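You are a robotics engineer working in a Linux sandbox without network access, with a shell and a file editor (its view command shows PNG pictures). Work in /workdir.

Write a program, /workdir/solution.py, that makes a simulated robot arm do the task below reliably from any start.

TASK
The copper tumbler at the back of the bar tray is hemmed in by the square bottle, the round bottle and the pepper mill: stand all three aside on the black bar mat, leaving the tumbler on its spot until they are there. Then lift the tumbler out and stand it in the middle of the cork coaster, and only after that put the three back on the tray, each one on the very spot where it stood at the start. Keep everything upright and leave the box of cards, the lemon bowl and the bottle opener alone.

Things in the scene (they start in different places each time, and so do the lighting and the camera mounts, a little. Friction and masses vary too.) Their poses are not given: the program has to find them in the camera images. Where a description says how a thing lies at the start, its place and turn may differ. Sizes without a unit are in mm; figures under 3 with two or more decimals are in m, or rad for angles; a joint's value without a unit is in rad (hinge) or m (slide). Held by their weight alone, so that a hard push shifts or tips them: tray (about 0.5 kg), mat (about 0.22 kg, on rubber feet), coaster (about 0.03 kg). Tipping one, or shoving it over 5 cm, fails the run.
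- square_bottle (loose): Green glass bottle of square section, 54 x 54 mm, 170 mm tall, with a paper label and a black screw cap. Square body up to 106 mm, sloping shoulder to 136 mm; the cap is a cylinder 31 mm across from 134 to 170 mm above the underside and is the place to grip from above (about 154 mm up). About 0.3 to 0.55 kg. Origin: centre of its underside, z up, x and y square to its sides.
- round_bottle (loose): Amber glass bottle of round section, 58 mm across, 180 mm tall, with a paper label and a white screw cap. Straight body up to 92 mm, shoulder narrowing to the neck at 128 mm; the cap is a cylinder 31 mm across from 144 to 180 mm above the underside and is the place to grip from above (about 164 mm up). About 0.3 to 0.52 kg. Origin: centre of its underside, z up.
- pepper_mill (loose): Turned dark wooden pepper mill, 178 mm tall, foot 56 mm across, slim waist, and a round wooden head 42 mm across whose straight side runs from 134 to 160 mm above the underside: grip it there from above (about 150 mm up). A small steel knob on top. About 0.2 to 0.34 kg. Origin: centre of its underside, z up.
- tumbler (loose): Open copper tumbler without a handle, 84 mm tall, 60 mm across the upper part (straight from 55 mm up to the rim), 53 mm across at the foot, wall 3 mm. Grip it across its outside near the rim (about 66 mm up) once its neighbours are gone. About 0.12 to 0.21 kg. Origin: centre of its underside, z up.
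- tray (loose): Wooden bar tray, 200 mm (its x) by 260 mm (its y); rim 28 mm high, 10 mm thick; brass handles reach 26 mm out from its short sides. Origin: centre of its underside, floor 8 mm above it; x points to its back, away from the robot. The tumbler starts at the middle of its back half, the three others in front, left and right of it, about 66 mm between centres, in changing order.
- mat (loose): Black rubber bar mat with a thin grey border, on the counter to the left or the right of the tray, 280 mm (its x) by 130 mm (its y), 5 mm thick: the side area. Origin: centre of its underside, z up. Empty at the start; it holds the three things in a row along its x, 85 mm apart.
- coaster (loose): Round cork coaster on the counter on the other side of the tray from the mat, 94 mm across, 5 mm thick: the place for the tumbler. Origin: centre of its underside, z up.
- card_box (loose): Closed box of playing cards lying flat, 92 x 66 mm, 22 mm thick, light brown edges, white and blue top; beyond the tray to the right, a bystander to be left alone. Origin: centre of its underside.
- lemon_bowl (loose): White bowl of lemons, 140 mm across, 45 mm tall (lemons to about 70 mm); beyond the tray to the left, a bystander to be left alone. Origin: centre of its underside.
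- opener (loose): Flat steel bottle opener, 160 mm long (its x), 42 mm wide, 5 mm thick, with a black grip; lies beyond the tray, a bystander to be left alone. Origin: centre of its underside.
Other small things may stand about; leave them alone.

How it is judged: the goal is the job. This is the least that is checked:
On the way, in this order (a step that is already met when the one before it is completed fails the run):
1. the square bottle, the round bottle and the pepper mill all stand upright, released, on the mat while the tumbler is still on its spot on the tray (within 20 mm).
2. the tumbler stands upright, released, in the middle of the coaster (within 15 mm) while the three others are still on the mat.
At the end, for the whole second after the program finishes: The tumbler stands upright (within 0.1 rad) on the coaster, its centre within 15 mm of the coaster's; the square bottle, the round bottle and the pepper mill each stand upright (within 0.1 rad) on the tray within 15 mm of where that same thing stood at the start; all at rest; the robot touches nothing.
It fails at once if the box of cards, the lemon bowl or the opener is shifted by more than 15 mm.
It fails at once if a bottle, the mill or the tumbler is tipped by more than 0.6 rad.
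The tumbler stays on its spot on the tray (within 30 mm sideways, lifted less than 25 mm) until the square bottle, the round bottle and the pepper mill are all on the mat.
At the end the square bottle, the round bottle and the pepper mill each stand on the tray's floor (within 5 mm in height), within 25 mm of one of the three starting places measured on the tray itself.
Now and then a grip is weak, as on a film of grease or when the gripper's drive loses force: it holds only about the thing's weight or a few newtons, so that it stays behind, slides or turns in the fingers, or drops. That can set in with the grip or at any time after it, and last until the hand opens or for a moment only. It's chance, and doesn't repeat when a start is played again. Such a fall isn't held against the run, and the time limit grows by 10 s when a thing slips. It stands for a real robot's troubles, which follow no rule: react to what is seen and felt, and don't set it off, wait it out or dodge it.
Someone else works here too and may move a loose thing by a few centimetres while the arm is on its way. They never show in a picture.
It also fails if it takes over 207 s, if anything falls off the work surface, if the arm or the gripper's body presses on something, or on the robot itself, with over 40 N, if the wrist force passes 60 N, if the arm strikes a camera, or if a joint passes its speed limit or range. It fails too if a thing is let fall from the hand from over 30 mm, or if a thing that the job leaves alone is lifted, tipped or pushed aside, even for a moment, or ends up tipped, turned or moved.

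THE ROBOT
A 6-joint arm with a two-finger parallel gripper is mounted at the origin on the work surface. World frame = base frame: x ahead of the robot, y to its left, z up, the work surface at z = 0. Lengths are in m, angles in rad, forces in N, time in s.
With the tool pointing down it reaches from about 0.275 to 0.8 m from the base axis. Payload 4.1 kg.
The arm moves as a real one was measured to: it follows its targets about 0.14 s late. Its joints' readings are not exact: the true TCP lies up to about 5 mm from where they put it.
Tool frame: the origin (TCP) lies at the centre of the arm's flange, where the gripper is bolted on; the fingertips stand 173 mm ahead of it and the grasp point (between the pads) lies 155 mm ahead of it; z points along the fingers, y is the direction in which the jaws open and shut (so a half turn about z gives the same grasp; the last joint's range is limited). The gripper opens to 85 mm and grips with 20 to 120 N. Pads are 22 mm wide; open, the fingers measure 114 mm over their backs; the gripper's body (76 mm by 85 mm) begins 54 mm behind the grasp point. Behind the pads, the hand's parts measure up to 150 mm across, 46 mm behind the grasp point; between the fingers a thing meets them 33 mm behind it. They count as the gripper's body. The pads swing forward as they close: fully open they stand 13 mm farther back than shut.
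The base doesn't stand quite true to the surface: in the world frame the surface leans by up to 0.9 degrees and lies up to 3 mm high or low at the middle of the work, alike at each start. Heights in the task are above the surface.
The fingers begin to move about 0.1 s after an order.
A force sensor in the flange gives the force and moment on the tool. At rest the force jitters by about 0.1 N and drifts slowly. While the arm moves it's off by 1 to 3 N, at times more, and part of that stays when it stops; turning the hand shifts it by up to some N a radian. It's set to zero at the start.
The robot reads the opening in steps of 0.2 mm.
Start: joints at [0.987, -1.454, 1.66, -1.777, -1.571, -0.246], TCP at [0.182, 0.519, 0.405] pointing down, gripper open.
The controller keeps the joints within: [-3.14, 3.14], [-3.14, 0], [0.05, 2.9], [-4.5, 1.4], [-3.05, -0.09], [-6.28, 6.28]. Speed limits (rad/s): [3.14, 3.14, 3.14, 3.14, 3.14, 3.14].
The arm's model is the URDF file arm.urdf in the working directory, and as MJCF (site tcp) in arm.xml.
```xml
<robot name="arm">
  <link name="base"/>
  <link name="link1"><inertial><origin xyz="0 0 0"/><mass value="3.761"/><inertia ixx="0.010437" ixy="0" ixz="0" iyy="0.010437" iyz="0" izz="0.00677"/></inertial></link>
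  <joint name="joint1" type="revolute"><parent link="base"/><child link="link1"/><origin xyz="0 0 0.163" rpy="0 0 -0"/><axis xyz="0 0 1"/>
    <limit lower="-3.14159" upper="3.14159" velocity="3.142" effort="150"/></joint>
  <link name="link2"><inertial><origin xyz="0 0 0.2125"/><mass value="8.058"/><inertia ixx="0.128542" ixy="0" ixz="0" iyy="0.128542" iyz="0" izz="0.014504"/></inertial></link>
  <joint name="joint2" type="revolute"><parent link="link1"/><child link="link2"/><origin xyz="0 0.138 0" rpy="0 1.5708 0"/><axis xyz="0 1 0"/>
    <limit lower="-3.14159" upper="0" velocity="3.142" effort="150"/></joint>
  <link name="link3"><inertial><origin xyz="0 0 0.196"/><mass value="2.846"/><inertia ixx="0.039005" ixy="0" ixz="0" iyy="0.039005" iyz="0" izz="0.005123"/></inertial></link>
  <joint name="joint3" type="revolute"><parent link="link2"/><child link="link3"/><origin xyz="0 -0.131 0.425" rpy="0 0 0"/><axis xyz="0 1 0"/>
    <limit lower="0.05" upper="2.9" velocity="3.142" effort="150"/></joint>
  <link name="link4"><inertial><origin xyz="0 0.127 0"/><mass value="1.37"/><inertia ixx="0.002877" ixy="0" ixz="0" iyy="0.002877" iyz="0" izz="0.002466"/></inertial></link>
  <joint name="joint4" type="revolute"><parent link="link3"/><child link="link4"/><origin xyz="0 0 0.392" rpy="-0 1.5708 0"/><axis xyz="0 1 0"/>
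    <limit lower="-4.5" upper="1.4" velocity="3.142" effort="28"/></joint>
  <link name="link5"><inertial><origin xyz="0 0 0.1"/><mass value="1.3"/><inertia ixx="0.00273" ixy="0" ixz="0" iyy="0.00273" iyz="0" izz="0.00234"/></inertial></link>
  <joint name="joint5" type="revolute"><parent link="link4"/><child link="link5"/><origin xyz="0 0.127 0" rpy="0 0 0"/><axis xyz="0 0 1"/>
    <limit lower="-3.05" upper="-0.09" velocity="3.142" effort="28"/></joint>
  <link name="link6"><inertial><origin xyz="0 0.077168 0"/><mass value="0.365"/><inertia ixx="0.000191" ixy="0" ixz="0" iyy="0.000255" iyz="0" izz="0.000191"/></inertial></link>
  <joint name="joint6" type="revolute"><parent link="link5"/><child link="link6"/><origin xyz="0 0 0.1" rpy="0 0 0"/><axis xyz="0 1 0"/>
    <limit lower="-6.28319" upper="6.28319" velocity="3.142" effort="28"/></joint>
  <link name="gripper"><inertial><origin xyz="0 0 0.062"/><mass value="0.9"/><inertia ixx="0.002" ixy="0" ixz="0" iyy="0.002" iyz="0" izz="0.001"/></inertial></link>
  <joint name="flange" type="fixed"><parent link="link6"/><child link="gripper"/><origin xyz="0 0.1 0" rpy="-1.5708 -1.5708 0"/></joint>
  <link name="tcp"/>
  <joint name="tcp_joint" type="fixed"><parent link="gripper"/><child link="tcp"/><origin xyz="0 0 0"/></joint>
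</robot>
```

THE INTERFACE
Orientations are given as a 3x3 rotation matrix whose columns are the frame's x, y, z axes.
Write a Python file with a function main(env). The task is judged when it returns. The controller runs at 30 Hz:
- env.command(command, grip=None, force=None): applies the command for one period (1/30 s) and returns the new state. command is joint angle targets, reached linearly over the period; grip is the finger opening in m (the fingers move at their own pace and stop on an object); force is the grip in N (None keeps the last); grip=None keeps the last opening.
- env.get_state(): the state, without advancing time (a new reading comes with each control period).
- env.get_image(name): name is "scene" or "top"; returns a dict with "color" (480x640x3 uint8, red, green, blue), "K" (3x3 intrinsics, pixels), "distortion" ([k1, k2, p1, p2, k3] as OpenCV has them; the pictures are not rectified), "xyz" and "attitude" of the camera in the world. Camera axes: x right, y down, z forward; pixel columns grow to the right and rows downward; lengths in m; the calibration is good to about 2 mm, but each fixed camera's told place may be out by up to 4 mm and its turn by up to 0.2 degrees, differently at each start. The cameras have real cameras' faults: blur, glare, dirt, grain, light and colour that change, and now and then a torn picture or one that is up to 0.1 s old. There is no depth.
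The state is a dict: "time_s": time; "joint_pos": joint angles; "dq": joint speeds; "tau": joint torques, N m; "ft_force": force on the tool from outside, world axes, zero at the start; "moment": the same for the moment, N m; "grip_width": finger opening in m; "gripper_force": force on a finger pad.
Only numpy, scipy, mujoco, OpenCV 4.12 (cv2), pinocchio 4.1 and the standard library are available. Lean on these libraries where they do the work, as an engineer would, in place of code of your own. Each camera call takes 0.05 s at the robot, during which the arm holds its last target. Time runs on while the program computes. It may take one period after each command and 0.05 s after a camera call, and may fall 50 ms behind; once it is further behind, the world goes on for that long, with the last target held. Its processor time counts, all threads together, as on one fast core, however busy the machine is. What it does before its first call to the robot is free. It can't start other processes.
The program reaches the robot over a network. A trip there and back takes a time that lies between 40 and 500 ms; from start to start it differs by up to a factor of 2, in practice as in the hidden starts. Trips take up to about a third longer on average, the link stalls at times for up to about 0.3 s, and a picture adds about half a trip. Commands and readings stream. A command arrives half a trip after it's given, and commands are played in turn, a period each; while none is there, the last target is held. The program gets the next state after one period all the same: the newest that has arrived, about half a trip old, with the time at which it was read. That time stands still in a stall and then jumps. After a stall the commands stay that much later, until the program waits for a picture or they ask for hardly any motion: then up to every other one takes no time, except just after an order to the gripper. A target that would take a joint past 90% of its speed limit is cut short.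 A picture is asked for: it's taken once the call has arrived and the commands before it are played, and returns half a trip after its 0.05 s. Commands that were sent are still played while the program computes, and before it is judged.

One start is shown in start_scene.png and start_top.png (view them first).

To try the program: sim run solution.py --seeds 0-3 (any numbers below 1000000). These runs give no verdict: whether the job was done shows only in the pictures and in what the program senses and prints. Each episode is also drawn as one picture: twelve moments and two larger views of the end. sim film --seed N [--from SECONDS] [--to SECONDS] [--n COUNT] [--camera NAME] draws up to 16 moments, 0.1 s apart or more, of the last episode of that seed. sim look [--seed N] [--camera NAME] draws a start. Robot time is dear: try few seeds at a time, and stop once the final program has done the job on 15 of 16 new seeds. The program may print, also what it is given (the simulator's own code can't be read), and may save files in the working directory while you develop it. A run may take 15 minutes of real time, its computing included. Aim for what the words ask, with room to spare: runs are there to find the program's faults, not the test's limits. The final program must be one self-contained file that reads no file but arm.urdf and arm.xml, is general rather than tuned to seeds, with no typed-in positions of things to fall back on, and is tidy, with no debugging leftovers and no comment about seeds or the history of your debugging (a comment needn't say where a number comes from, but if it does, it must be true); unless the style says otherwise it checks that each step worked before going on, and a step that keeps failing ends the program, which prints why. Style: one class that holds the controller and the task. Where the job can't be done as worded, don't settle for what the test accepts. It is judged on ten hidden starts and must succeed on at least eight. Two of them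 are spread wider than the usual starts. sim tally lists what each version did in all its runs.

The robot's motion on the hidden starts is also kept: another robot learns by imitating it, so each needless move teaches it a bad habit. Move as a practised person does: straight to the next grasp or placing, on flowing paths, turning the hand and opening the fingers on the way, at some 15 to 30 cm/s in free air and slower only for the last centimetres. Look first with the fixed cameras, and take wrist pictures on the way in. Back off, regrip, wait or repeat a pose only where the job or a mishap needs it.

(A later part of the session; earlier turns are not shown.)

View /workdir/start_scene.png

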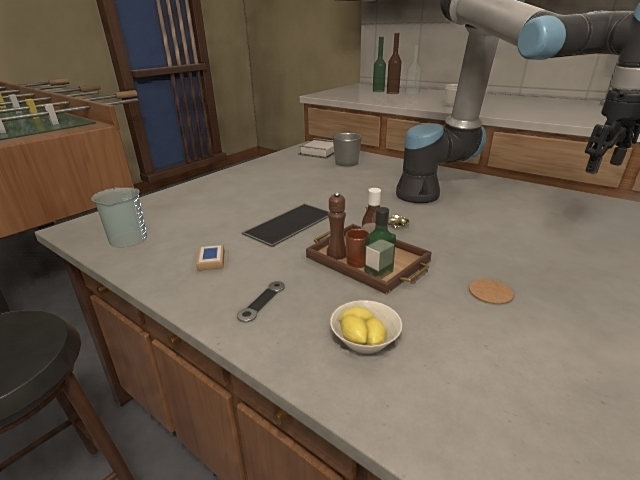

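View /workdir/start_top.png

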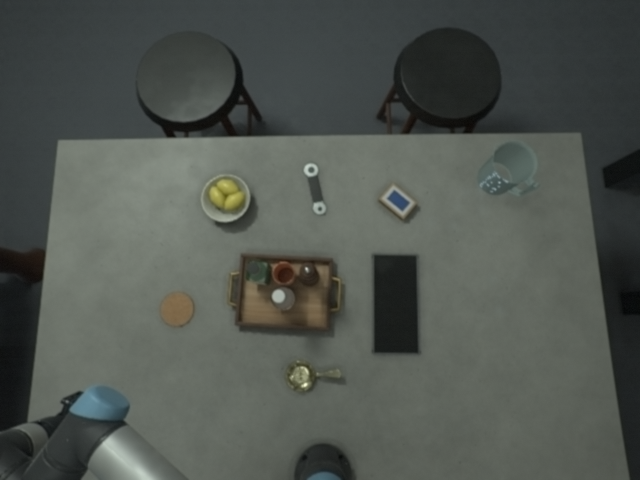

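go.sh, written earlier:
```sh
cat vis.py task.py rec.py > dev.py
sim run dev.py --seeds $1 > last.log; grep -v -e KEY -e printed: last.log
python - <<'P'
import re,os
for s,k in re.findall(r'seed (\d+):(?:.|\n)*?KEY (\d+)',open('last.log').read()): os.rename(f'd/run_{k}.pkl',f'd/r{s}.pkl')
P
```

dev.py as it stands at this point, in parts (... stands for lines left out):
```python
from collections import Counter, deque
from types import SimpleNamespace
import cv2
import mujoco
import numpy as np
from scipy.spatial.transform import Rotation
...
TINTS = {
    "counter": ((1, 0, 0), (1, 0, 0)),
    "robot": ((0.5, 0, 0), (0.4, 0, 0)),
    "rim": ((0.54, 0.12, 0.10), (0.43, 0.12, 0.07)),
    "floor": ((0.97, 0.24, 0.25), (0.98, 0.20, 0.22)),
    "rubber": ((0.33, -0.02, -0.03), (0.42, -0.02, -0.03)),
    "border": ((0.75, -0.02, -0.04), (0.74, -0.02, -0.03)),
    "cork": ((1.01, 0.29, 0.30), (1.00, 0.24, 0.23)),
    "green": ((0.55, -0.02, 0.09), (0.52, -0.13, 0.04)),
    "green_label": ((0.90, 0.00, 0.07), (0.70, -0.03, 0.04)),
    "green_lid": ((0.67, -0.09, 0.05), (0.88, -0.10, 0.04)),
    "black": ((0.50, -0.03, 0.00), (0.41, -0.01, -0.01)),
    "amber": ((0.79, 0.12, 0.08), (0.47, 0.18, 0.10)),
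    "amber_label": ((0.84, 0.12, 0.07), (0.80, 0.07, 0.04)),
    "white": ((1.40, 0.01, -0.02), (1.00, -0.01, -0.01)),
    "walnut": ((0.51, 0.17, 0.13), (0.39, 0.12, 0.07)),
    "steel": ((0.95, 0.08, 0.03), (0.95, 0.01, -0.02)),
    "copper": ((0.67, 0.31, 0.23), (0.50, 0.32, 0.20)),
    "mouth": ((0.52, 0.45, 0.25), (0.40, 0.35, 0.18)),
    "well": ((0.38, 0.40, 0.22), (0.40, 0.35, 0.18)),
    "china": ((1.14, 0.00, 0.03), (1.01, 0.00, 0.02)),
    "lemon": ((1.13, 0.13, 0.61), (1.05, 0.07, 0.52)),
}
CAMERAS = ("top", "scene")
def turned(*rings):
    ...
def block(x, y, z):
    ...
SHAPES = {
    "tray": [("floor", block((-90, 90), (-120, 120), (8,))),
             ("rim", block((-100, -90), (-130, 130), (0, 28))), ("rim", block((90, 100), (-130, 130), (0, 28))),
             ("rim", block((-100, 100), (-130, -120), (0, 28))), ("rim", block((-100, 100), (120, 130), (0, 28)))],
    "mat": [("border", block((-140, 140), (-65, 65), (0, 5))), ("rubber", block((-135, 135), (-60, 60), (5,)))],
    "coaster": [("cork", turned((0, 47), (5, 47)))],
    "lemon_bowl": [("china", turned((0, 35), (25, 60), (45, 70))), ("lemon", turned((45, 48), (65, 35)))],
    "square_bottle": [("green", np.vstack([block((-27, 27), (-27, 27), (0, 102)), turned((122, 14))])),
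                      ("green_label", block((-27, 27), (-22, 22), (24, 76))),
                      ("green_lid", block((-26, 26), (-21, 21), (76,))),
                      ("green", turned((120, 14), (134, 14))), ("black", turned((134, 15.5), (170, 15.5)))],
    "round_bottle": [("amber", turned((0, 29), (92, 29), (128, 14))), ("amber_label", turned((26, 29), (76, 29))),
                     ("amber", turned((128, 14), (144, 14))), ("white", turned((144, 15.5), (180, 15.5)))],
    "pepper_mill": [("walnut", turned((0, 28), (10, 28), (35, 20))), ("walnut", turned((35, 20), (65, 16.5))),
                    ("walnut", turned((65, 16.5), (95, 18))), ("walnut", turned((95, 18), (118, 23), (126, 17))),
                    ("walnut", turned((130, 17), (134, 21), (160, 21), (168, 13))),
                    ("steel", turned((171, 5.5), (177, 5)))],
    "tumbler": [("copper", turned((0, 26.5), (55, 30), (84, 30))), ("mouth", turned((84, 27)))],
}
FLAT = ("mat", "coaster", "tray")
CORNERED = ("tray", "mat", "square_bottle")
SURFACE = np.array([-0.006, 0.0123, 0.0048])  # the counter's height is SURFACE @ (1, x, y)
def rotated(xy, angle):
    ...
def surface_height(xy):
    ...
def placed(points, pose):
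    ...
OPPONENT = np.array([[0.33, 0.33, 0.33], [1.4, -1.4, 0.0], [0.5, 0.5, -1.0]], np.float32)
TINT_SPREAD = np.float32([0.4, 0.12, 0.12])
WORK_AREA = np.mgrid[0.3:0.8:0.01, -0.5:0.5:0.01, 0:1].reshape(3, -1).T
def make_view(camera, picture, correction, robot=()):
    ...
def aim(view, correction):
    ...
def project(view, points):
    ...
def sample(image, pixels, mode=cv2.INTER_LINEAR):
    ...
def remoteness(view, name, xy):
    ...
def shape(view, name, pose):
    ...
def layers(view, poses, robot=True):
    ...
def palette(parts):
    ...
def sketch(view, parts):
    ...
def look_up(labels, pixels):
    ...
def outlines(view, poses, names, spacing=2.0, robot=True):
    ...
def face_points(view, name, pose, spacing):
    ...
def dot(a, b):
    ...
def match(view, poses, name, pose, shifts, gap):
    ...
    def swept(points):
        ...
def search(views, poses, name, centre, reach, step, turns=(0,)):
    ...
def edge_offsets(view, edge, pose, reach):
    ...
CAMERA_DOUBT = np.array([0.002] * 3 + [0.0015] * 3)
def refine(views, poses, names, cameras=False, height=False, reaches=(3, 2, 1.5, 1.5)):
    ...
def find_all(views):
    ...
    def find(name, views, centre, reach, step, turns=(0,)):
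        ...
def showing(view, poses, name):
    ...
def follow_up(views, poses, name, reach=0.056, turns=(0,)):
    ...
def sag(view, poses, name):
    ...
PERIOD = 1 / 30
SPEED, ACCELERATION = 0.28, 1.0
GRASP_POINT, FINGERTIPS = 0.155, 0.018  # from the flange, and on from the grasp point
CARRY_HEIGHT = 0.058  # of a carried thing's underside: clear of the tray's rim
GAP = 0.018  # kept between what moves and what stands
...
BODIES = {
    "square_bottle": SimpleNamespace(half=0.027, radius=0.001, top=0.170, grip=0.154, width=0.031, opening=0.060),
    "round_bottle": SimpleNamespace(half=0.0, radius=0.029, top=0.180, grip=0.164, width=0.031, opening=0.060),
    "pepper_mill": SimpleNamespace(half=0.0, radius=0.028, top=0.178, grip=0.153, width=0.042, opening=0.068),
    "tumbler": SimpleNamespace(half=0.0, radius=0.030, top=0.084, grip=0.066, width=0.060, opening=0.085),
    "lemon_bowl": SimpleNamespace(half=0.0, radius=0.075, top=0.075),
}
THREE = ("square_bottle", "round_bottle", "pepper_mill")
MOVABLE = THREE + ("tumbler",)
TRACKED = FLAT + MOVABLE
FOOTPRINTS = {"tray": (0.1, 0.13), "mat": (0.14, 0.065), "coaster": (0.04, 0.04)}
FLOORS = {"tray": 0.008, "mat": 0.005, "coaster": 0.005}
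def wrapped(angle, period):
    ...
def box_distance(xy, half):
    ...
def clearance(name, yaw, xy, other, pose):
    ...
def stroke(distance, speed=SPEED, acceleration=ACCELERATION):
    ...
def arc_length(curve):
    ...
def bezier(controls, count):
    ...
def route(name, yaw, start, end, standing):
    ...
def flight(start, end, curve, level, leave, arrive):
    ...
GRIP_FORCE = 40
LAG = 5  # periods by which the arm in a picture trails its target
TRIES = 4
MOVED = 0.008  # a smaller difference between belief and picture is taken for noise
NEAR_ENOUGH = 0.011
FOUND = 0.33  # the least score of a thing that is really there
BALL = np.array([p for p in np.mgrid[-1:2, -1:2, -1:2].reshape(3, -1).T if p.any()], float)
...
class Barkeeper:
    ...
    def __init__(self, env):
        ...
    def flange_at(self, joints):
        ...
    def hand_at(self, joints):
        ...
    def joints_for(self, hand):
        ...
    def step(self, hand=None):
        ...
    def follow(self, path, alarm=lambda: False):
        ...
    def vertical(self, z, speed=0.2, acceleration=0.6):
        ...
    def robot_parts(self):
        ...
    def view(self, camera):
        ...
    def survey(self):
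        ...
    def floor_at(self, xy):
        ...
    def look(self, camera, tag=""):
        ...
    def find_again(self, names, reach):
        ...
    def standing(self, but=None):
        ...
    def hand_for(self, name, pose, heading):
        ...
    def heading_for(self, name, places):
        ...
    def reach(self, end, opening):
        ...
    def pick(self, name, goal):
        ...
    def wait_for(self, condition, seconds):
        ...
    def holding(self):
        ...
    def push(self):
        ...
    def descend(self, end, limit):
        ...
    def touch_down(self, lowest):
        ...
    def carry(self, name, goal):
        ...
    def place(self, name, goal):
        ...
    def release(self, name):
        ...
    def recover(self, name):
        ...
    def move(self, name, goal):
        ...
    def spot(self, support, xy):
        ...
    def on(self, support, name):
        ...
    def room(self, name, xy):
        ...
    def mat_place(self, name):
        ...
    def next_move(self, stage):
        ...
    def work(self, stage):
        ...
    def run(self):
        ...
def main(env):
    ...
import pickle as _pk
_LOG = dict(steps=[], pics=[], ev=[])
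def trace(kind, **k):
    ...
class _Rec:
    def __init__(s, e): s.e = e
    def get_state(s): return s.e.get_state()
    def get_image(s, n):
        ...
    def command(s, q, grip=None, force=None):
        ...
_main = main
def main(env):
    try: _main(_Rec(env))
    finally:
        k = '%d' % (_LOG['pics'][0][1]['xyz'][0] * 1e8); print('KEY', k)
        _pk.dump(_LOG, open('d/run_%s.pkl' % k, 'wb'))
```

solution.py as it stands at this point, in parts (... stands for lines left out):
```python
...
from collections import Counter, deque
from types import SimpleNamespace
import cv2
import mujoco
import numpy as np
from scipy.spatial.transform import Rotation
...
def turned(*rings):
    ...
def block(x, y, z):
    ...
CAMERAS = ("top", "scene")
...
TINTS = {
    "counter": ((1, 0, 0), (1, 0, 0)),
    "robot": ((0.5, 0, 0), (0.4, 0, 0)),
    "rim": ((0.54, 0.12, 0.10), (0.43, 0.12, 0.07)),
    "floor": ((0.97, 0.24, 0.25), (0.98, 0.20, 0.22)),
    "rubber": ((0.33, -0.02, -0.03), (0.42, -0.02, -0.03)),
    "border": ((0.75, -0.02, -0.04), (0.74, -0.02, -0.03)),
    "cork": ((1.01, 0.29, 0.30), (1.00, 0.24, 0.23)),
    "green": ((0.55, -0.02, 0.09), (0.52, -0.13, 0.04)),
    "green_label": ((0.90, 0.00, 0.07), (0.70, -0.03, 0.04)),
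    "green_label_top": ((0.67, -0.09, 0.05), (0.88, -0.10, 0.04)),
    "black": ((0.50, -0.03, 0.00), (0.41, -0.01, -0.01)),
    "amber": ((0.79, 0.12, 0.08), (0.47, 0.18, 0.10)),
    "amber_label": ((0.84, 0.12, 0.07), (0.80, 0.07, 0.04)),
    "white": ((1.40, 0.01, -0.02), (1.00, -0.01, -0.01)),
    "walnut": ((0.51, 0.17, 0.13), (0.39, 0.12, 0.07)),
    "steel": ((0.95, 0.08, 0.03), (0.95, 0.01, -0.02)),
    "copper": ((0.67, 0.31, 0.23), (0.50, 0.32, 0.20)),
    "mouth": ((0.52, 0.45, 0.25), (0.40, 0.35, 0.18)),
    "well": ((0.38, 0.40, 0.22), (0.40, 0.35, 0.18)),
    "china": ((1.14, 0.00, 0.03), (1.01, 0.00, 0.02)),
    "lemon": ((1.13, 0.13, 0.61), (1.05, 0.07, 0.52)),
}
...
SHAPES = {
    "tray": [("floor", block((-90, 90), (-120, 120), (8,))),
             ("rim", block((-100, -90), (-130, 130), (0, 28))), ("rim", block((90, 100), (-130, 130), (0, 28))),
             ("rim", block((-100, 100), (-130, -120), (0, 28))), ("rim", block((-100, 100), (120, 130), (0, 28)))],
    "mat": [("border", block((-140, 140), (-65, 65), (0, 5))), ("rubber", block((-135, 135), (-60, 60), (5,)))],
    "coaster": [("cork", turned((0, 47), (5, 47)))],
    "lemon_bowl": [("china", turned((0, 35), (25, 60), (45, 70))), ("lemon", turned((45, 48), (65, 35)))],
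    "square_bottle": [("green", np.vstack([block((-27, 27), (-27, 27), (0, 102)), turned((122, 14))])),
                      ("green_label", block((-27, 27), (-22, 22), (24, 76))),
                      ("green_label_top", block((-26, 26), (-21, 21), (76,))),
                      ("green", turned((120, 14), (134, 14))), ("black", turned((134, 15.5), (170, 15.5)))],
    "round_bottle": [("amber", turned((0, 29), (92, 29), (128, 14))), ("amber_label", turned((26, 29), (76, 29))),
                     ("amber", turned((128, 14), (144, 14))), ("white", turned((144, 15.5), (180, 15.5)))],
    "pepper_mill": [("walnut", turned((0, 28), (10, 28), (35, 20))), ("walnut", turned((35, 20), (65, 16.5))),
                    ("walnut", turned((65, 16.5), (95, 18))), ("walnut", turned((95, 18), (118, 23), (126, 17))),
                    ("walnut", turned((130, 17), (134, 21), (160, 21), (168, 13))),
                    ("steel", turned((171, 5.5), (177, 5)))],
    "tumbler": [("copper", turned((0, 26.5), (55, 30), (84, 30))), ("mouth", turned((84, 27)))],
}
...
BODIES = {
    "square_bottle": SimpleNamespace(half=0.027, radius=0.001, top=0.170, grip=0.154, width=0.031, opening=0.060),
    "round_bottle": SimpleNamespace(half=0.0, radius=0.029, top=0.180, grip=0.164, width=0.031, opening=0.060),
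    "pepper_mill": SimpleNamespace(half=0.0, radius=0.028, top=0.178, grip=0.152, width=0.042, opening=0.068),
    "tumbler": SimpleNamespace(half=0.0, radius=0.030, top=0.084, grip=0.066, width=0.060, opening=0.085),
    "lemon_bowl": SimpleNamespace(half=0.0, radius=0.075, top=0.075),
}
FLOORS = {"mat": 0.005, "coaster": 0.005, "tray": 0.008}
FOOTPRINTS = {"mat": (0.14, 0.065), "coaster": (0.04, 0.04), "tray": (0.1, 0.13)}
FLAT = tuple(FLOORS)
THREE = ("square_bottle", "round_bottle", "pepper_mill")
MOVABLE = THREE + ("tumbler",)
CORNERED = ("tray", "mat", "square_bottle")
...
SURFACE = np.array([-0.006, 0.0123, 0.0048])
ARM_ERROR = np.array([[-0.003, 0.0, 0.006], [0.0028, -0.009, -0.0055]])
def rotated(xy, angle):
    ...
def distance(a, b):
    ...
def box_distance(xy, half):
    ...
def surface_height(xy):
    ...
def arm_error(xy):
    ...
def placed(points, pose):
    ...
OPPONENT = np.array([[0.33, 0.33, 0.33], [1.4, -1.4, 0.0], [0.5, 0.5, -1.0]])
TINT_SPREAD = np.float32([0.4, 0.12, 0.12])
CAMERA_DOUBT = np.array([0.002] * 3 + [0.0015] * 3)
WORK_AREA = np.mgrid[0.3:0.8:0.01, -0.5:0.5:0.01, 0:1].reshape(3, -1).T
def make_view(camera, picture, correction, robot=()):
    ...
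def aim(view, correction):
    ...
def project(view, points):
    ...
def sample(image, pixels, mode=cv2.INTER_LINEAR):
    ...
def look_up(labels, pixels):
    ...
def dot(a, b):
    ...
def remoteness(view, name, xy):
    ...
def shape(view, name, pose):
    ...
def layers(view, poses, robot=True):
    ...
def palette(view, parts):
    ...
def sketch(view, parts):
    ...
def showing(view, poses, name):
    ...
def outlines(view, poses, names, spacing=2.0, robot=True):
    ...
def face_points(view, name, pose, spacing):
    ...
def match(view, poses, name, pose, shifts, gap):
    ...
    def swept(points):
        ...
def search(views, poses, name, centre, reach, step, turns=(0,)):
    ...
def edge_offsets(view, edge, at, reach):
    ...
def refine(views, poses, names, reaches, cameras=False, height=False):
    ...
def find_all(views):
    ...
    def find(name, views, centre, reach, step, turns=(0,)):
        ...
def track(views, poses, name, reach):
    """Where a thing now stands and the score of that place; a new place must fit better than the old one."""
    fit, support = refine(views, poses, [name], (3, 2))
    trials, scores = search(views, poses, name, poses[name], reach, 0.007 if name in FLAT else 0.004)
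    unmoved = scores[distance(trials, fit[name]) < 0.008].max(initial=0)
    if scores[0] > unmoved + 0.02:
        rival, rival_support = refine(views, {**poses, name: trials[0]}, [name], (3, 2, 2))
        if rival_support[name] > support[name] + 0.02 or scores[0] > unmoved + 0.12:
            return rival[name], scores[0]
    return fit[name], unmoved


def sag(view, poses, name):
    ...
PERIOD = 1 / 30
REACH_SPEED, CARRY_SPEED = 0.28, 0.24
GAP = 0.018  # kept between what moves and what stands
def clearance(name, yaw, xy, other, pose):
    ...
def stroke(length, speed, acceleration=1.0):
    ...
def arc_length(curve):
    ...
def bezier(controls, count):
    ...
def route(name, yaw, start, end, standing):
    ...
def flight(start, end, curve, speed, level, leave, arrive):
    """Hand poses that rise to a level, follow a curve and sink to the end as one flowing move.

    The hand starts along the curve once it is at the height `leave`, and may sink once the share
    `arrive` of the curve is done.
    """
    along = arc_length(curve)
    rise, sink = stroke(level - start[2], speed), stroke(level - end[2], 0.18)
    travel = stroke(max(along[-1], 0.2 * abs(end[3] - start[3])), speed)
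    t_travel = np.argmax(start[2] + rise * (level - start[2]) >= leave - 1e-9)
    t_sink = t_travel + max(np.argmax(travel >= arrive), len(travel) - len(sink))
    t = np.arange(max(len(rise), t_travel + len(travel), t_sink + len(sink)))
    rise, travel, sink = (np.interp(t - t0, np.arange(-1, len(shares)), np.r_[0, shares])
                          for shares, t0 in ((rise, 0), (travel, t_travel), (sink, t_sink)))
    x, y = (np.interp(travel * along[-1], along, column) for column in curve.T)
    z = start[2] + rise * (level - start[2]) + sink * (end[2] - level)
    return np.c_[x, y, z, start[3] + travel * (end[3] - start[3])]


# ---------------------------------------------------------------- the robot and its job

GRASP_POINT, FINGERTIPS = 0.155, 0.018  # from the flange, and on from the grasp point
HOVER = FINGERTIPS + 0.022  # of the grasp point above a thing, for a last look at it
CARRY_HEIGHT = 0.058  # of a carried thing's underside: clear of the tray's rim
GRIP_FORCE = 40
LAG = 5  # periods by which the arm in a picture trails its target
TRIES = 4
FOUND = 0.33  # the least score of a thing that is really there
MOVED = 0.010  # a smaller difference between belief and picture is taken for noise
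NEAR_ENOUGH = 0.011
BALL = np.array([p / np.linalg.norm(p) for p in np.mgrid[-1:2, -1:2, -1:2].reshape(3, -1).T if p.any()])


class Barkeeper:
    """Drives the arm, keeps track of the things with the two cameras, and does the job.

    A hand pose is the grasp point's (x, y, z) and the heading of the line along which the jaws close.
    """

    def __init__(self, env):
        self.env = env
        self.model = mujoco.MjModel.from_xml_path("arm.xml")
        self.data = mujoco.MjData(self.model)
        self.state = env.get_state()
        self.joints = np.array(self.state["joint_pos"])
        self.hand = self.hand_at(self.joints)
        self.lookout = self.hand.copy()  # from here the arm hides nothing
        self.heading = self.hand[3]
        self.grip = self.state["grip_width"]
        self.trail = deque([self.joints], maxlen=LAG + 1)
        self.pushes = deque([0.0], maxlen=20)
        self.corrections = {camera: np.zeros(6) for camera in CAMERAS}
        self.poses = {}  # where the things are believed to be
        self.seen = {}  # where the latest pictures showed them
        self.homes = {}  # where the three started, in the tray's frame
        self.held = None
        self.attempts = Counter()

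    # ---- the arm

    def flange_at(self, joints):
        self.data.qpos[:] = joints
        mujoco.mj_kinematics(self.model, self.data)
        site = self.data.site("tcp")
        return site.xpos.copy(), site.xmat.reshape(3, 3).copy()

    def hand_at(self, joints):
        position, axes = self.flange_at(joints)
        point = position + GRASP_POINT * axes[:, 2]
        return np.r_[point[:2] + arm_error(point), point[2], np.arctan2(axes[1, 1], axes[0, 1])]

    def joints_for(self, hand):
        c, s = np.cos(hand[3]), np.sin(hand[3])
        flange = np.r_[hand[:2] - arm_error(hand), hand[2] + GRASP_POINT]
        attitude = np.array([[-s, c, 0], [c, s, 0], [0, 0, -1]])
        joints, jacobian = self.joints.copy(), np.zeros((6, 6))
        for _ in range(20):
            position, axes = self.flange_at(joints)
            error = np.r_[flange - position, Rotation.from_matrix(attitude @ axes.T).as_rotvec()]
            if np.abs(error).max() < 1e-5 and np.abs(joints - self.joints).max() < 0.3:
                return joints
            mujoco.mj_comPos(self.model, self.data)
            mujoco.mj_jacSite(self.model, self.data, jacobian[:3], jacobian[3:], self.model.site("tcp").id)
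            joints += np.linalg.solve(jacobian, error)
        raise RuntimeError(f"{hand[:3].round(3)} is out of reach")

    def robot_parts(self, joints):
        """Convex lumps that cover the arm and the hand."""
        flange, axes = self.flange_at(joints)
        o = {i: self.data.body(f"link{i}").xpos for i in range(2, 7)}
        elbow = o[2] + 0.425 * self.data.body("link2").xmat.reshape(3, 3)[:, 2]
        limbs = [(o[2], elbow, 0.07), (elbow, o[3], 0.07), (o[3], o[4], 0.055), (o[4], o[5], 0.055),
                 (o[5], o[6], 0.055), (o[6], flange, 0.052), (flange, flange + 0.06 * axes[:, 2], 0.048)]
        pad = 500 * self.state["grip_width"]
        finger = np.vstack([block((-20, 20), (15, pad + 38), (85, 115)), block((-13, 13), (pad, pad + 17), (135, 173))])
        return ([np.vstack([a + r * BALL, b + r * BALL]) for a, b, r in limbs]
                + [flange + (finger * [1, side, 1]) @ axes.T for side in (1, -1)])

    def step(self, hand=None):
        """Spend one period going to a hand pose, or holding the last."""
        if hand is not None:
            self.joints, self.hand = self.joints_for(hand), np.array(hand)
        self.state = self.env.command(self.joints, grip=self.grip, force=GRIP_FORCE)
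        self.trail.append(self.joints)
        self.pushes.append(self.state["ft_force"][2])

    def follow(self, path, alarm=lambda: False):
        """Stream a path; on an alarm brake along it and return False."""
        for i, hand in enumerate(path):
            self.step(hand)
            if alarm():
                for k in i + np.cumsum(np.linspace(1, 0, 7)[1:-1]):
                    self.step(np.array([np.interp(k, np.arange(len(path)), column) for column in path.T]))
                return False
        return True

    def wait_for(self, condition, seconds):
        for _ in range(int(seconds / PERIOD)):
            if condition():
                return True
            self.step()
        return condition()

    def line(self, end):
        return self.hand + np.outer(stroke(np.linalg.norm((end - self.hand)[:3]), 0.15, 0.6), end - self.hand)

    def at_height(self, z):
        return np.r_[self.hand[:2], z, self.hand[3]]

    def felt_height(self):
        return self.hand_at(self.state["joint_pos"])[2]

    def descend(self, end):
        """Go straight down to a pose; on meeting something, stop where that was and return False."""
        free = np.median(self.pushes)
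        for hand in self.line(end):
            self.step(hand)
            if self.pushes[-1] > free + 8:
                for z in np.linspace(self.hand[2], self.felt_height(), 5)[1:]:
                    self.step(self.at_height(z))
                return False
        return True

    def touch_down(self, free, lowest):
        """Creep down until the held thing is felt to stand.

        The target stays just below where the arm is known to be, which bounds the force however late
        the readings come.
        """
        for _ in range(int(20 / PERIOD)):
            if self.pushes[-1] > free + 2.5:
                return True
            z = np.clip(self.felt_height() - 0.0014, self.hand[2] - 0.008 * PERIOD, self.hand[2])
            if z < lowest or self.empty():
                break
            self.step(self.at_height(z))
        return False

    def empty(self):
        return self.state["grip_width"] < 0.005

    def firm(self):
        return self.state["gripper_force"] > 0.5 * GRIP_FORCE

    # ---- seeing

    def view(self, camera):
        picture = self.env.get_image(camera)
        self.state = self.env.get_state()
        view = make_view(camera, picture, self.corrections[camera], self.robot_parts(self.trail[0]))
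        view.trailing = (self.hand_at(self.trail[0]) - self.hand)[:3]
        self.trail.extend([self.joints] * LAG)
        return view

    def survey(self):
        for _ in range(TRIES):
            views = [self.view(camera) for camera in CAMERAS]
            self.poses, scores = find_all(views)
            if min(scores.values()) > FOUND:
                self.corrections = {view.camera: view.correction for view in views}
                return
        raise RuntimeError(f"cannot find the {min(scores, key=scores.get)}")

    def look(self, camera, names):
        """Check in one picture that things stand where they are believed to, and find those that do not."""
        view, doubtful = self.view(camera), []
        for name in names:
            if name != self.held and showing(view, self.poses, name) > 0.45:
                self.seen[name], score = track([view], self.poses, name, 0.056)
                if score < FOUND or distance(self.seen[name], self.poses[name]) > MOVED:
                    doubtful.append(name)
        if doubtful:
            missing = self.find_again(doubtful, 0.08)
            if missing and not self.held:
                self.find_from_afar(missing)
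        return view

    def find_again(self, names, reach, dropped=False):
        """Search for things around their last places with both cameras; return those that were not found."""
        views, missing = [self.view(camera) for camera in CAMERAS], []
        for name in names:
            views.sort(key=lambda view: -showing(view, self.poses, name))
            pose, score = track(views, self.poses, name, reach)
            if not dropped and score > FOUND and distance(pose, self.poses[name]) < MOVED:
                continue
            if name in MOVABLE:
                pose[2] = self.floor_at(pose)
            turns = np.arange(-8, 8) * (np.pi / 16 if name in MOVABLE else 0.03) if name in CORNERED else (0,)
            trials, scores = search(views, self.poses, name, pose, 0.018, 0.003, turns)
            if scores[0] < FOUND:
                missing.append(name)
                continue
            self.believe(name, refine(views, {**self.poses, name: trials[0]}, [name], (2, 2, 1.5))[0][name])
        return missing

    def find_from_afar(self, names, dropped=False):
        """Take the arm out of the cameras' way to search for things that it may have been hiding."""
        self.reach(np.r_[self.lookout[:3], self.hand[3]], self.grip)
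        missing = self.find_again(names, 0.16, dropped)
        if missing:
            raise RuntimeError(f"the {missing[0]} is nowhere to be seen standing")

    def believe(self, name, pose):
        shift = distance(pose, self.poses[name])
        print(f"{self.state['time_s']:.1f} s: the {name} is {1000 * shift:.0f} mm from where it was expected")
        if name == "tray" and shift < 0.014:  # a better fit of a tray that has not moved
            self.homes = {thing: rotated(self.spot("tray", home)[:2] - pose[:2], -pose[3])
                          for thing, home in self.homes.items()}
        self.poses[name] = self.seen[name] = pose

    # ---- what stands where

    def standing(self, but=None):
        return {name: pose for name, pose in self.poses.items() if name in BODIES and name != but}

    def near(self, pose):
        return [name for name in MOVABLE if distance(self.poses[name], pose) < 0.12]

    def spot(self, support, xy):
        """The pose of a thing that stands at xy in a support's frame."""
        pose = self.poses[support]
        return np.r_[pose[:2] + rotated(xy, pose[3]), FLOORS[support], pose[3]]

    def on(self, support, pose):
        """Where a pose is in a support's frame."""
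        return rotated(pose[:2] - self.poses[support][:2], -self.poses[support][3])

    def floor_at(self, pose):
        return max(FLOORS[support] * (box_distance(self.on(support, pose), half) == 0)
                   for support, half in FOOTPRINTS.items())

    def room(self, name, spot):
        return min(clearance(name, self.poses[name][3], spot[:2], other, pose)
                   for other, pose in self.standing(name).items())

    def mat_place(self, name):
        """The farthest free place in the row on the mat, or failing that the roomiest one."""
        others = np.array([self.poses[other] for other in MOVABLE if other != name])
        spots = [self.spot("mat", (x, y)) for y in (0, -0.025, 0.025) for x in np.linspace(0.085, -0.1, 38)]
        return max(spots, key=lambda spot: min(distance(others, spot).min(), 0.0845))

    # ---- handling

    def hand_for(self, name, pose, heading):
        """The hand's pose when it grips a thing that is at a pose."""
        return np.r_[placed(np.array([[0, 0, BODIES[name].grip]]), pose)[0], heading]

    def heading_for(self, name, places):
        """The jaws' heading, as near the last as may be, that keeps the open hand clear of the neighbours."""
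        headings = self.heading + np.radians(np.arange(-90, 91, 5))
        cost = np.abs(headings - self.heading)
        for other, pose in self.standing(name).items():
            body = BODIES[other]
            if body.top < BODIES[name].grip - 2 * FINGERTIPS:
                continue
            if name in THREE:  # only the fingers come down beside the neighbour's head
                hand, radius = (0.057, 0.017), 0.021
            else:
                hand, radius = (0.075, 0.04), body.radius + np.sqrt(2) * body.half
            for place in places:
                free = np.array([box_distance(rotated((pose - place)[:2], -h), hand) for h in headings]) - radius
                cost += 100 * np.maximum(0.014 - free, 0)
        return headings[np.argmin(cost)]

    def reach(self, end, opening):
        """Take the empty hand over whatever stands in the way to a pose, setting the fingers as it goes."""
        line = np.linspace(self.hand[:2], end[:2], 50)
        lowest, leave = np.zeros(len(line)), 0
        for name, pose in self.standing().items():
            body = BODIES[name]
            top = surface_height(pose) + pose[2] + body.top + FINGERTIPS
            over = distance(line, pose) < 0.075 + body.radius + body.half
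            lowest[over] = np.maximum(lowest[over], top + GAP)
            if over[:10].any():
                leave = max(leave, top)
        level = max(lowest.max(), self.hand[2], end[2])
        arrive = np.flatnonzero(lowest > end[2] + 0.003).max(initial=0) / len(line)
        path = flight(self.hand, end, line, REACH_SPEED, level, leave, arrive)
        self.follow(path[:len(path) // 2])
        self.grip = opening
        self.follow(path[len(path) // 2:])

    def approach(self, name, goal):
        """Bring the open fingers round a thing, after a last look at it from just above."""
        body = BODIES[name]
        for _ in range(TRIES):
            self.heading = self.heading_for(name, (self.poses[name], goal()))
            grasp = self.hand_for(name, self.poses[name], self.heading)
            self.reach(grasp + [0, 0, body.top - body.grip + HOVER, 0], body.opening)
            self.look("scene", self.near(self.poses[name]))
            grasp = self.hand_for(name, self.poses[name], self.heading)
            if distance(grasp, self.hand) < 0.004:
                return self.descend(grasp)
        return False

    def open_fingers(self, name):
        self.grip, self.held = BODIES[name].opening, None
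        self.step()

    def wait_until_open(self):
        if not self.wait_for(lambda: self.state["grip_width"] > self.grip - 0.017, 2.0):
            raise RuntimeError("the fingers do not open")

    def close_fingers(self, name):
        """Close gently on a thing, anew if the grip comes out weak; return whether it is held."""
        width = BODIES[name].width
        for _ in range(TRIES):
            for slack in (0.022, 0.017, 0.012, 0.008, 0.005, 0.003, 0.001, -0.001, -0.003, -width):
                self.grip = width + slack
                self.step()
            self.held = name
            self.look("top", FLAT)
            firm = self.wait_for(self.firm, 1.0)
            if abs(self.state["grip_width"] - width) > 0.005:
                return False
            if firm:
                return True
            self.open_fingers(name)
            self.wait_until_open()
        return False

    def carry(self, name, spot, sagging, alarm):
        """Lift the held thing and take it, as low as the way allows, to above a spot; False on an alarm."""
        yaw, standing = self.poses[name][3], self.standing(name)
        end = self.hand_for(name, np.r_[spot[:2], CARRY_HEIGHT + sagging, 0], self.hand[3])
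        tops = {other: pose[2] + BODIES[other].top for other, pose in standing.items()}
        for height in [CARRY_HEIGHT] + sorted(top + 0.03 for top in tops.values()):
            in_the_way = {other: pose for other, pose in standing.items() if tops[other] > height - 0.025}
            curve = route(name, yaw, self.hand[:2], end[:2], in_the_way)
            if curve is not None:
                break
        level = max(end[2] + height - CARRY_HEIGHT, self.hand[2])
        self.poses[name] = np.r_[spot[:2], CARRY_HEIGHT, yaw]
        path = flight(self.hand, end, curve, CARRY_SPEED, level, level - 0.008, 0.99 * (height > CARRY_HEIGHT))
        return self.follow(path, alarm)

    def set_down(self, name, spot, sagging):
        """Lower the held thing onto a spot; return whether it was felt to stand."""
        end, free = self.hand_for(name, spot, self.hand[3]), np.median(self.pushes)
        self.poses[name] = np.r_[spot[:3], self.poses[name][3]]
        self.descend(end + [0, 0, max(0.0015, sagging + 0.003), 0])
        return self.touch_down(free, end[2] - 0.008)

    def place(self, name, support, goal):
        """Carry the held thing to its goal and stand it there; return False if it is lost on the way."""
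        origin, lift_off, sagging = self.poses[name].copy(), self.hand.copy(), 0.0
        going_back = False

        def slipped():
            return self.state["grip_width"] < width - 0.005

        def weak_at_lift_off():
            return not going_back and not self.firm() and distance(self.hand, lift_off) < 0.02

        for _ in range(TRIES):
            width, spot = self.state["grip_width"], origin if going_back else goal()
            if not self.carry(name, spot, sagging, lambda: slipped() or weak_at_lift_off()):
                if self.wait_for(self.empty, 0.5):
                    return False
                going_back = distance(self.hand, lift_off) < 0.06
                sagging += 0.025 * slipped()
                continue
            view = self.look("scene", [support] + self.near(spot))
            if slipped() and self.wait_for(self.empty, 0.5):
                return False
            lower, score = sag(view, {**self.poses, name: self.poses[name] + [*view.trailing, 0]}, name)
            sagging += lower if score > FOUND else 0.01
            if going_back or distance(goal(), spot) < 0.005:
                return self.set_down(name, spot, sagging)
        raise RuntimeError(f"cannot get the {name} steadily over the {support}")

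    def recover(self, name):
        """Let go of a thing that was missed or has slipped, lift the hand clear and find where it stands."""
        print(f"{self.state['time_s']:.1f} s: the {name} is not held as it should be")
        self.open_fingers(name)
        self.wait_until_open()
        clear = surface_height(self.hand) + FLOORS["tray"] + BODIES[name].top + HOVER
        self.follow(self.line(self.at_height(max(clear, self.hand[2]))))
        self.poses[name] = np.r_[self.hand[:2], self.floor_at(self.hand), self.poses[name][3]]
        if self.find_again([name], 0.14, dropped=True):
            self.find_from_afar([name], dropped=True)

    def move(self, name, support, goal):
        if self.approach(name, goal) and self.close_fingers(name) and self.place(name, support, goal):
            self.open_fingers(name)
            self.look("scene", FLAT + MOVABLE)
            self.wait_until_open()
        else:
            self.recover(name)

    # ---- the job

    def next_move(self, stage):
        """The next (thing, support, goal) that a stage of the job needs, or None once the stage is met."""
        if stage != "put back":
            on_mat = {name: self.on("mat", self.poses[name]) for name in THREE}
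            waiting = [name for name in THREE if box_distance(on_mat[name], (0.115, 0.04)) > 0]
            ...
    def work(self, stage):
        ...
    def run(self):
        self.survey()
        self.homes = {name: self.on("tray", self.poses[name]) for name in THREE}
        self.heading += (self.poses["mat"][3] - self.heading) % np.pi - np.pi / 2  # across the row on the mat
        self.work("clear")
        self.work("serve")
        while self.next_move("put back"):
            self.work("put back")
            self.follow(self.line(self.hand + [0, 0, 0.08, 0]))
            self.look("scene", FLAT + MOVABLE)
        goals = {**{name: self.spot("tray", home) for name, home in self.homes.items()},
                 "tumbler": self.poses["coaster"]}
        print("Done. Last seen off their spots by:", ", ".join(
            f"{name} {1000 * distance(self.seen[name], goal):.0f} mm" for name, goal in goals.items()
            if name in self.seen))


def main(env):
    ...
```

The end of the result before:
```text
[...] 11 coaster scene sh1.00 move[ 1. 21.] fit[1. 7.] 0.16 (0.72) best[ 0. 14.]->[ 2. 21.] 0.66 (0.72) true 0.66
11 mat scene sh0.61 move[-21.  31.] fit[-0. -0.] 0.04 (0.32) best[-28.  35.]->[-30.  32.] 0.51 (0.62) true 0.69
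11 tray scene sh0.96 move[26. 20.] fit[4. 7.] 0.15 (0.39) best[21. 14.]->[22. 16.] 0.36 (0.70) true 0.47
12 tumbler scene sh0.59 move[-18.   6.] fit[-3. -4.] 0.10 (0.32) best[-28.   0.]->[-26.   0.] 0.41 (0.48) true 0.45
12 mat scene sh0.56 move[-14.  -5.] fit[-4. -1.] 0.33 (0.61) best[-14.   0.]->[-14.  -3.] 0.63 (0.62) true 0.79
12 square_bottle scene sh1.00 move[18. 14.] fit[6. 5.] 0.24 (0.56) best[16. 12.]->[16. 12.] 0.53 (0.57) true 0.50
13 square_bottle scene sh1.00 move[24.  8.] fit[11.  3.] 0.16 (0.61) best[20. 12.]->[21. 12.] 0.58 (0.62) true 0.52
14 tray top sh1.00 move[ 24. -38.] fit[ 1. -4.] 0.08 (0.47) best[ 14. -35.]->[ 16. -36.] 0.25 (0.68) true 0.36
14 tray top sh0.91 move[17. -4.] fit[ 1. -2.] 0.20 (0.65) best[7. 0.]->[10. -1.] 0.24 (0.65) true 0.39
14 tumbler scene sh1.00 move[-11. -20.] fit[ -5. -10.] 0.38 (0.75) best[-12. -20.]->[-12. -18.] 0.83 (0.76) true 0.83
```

```bash
cd /workdir; python - <<'E'
t=open('solution.py').read()
a=t.index("    unmoved = scores[distance(trials, fit");b=t.index("def sag(")
t=t[:a]+'''    if distance(trials[0], fit[name]) > 0.005:
        rival, rival_support = refine(views, {**poses, name: trials[0]}, [name], (3, 2, 2))
        if rival_support[name] > support[name] + 0.03:
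            return rival[name], scores[0]
    return fit[name], scores[distance(trials, fit[name]) < 0.008].max(initial=0)


'''+t[b:]
open('solution.py','w').write(t)
E
OMP_NUM_THREADS=1 OPENBLAS_NUM_THREADS=1 python t12.py
cat > rec2.py <<'E'


import pickle as _pk
_LOG = dict(steps=[], pics=[], ev=[])
def trace(kind, **k):
    _LOG['ev'].append(dict(kind=kind, step=len(_LOG['steps']), pic=len(_LOG['pics']) - 1, **k))
class _Rec:
    def __init__(s, e): s.e = e; s.fault = None
    def get_state(s): return s.e.get_state()
    def get_image(s, n):
        p = s.e.get_image(n); _LOG['pics'].append((n, p, len(_LOG['steps']), s.e.get_state()['time_s'])); return p
    def command(s, q, grip=None, force=None):
        if s.fault: grip = s.fault(grip)
        st = s.e.command(q, grip=grip, force=force); _LOG['steps'].append((np.array(q), grip, st)); return st
_view = Barkeeper.view
def _v(self, camera):
    import sys
    v = _view(self, camera)
    f = sys._getframe(1); tag = f.f_code.co_name
    if tag == 'look':
        f = sys._getframe(2)
        tag = dict(approach='hover', close_fingers='closing', place='above', move='opening', run='end')[f.f_code.co_name] + ' ' + f.f_locals.get('name', '')
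    if self.poses: trace('look', tag=tag, camera=camera, poses={k: p.copy() for k, p in self.poses.items()}, held=self.held, hand=self.hand.copy(), robot=v.robot, corrections=self.corrections)
    return v
Barkeeper.view = _v
_sd = Barkeeper.set_down
def _s(self, name, spot, sagging):
    trace('lower', name=name, end=self.hand_for(name, spot, 0), sag=sagging); r = _sd(self, name, spot, sagging); trace('open', name=name); return r
Barkeeper.set_down = _s
_main = main
def main(env):
    try: _main(_Rec(env))
    finally:
        k = '%d' % (_LOG['pics'][0][1]['xyz'][0] * 1e8); print('KEY', k)
        _pk.dump(_LOG, open('d/run_%s.pkl' % k, 'wb'))
E
sed -i 's/^cat vis.py.*/cat solution.py rec2.py $2 > dev.py/' go.sh; bash go.sh 16-21
```

```text
(2, 9.1, 'top', 'mat', 0.78, array([ 16., -10.]))
(3, 6.2, 'top', 'mat', 0.72, array([-13.,  22.]))
(8, 10.3, 'scene', 'mat', 0.69, array([22.,  6.]))
(8, 29.4, 'scene', 'pepper_mill', 0.66, array([-15., -10.]))
(9, 9.8, 'scene', 'mat', 0.65, array([-18., -13.]))
(13, 8.1, 'scene', 'mat', 0.82, array([-11., -26.]))
('coaster', 'scene') 66 missed 1 wrong>8mm 2
('coaster', 'top') 31 missed 0 wrong>8mm 1
('mat', 'scene') 75 missed 4 wrong>8mm 14
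('mat', 'top') 26 missed 0 wrong>8mm 0
('pepper_mill', 'scene') 58 missed 1 wrong>8mm 4
('round_bottle', 'scene') 61 missed 1 wrong>8mm 0
('square_bottle', 'scene') 57 missed 2 wrong>8mm 0
('tray', 'scene') 92 missed 1 wrong>8mm 4
('tray', 'top') 29 missed 1 wrong>8mm 2
('tumbler', 'scene') 63 missed 0 wrong>8mm 1
0 [-7.  -3.8 -3.6 -0.9  1.3  1.7  1.8] 0.4983209282723785
0.008 [-7.1 -4.3 -3.7 -1.1  1.5  1.7  2. ] 0.501090624353068
0.02 [-7.  -3.6 -3.4 -0.9  1.7  1.8  2. ] 0.5026403965402764
seed 16: ran (63.21 s, 1.86 s of it while the program computed)
  peaks (forces smoothed over 0.04 s; joint_speed as a share of its limit): {'wrist_N': 18.25, 'joint_speed': 0.22}; upsets: ['mat was moved 20 mm at 6.4 s']
    7.5 s: the mat is 21 mm from where it was expected
    Done. Last seen off their spots by: square_bottle 1 mm, round_bottle 2 mm, pepper_mill 312 mm, tumbler 1 mm
seed 17: ran (64.82 s, 2.16 s of it while the program computed)
  peaks (forces smoothed over 0.04 s; joint_speed as a share of its limit): {'wrist_N': 13.57, 'joint_speed': 0.21}
    Done. Last seen off their spots by: square_bottle 1 mm, round_bottle 1 mm, pepper_mill 1 mm, tumbler 3 mm
seed 18: ran (63.95 s, 2.56 s of it while the program computed)
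  peaks (forces smoothed over 0.04 s; joint_speed as a share of its limit): {'wrist_N': 17.39, 'joint_speed': 0.27}; upsets: ['mat was moved 35 mm at 8.2 s']
    10.1 s: the mat is 35 mm from where it was expected
    Done. Last seen off their spots by: square_bottle 1 mm, round_bottle 3 mm, pepper_mill 0 mm, tumbler 1 mm
seed 19: ran (66.99 s, 3.18 s of it while the program computed)
  peaks (forces smoothed over 0.04 s; joint_speed as a share of its limit): {'wrist_N': 12.61, 'joint_speed': 0.21}
    Done. Last seen off their spots by: square_bottle 1 mm, round_bottle 1 mm, pepper_mill 1 mm, tumbler 3 mm
seed 20: ran (67.12 s, 2.83 s of it while the program computed)
  peaks (forces smoothed over 0.04 s; joint_speed as a share of its limit): {'wrist_N': 15.8, 'joint_speed': 0.26}; upsets: ['mat was moved 26 mm at 2.7 s']
    6.3 s: the mat is 27 mm from where it was expected
    Done. Last seen off their spots by: square_bottle 4 mm, round_bottle 5 mm, pepper_mill 2 mm, tumbler 6 mm
seed 21: ran (69.36 s, 2.11 s of it while the program computed)
  peaks (forces smoothed over 0.04 s; joint_speed as a share of its limit): {'wrist_N': 14.96, 'joint_speed': 0.21}
    Done. Last seen off their spots by: square_bottle 1 mm, round_bottle 3 mm, pepper_mill 1 mm, tumbler 4 mm
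seed 16 drawn, picture: /workdir/pics/film_47_16.png
seed 17 drawn, picture: /workdir/pics/film_47_17.png
seed 18 drawn, picture: /workdir/pics/film_47_18.png
seed 19 drawn, picture: /workdir/pics/film_47_19.png
seed 20 drawn, picture: /workdir/pics/film_47_20.png
seed 21 drawn, picture: /workdir/pics/film_47_21.png
6 run
```

```bash
cd /workdir; python - <<'E'
t=open('solution.py').read()
def rep(a,b):
    global t
    assert a in t,a
    t=t.replace(a,b)
rep('''            self.held = name
            self.look("top", FLAT)
''','''            self.held = name
            self.seen.pop(name, None)
            self.look("top", FLAT + self.unseen())
''')
rep('''            self.poses, scores = find_all(views)
            if min(scores.values()) > FOUND:
''','''            self.poses, scores = find_all(views)
            if min(scores.values()) > FOUND:
                self.seen = dict(self.poses)
''')
rep("# where the latest pictures showed them","# where pictures last showed them, since they were last handled")
rep('''    def find_again(self''','''    def unseen(self):
        return tuple(name for name in MOVABLE if name not in self.seen)

    def find_again(self''')
rep('''                continue
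            if name in MOVABLE:
                pose[2]''','''                self.seen[name] = pose
                continue
            if name in MOVABLE:
                pose[2]''')
rep('''            self.follow(self.line(self.hand + [0, 0, 0.08, 0]))
            self.look("scene", FLAT + MOVABLE)
''','''            self.withdraw()
''')
rep('''for name, goal in goals.items()
            if name in self.seen))''','''for name, goal in goals.items()))''')
rep('''    # ---- the job
''','''    def withdraw(self):
        """Lift the hand away, to the side if only the top camera can confirm a placing, and look once more."""
        if self.unseen():
            self.reach(self.hand + [0, -0.25, 0.08, 0], self.grip)
            if self.find_again(self.unseen(), 0.056):
                self.find_from_afar(self.unseen())
        else:
            self.follow(self.line(self.hand + [0, 0, 0.08, 0]))
            self.look("scene", FLAT + MOVABLE)

    # ---- the job
''')
open('solution.py','w').write(t)
E
sed -i "s/run='end'/withdraw='end'/" rec2.py
cat > inj.py <<'E'
_pl = Barkeeper.place
_n = [0]
def _p(self, name, support, goal):
    k = _n[0]; _n[0] += 1
    w = self.state['grip_width']; h0 = self.hand.copy(); c = [0]
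    def stay(g):
        return w + 0.0012 if g == 0 and self.hand_at(self.state['joint_pos'])[2] < h0[2] + 0.02 else g
    def later(d, n):
        def f(g):
            if g == 0 and distance(self.hand, h0) > d and c[0] < n:
                c[0] += 1; return w + 0.0012
            return g
        return f
    plan = {0: stay, 2: later(0.2, 8), 4: later(0.1, 2), 6: later(0.2, 8), 8: later(0.15, 1)}
    self.env.fault = plan.get(k)
    if k in plan: print('INJECT', k, name, round(self.state['time_s'], 1))
    try: return _pl(self, name, support, goal)
    finally:
        self.env.fault = None
        if k in plan: print('   sag', [round(e['sag'] * 1e3, 1) for e in _LOG['ev'] if e['kind'] == 'lower'][-1:])
Barkeeper.place = _p
E
bash go.sh 22-23 inj.py; bash go.sh 16
```

```text
seed 22: ran (75.44 s, 3.0 s of it while the program computed)
  peaks (forces smoothed over 0.04 s; joint_speed as a share of its limit): {'wrist_N': 19.12, 'joint_speed': 0.22}
    INJECT 0 square_bottle 5.9
       sag []
    7.2 s: the square_bottle is not held as it should be
    8.4 s: the square_bottle is 3 mm from where it was expected
    INJECT 2 round_bottle 18.0
       sag [np.float64(-0.3)]
    20.3 s: the round_bottle is not held as it should be
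    21.8 s: the round_bottle is 149 mm from where it was expected
    INJECT 4 pepper_mill 32.5
       sag [np.float64(0.4)]
    INJECT 6 pepper_mill 51.4
       sag [np.float64(-0.7)]
    INJECT 8 square_bottle 68.7
       sag [np.float64(1.9)]
    Done. Last seen off their spots by: square_bottle 1 mm, round_bottle 2 mm, pepper_mill 1 mm, tumbler 2 mm
seed 23: ran (69.73 s, 2.88 s of it while the program computed)
  peaks (forces smoothed over 0.04 s; joint_speed as a share of its limit): {'wrist_N': 18.88, 'joint_speed': 0.26}; upsets: ['mat was moved 27 mm at 12.3 s']
    INJECT 0 square_bottle 6.2
       sag [np.float64(26.6)]
    13.9 s: the mat is 27 mm from where it was expected
    INJECT 2 pepper_mill 20.6
       sag [np.float64(-1.2)]
    INJECT 4 tumbler 37.0
       sag [np.float64(-0.2)]
    INJECT 6 pepper_mill 55.0
       sag [np.float64(-1.9)]
    Done. Last seen off their spots by: square_bottle 2 mm, round_bottle 3 mm, pepper_mill 1 mm, tumbler 2 mm
seed 22 drawn, picture: /workdir/pics/film_49_22.png
seed 23 drawn, picture: /workdir/pics/film_49_23.png
2 run
seed 16: ran (63.88 s, 2.24 s of it while the program computed)
  peaks (forces smoothed over 0.04 s; joint_speed as a share of its limit): {'wrist_N': 16.84, 'joint_speed': 0.22}; upsets: ['mat was moved 20 mm at 6.8 s']
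    7.9 s: the mat is 21 mm from where it was expected
    Done. Last seen off their spots by: square_bottle 1 mm, round_bottle 2 mm, pepper_mill 0 mm, tumbler 1 mm
seed 16 drawn, picture: /workdir/pics/film_50_16.png
1 run
```

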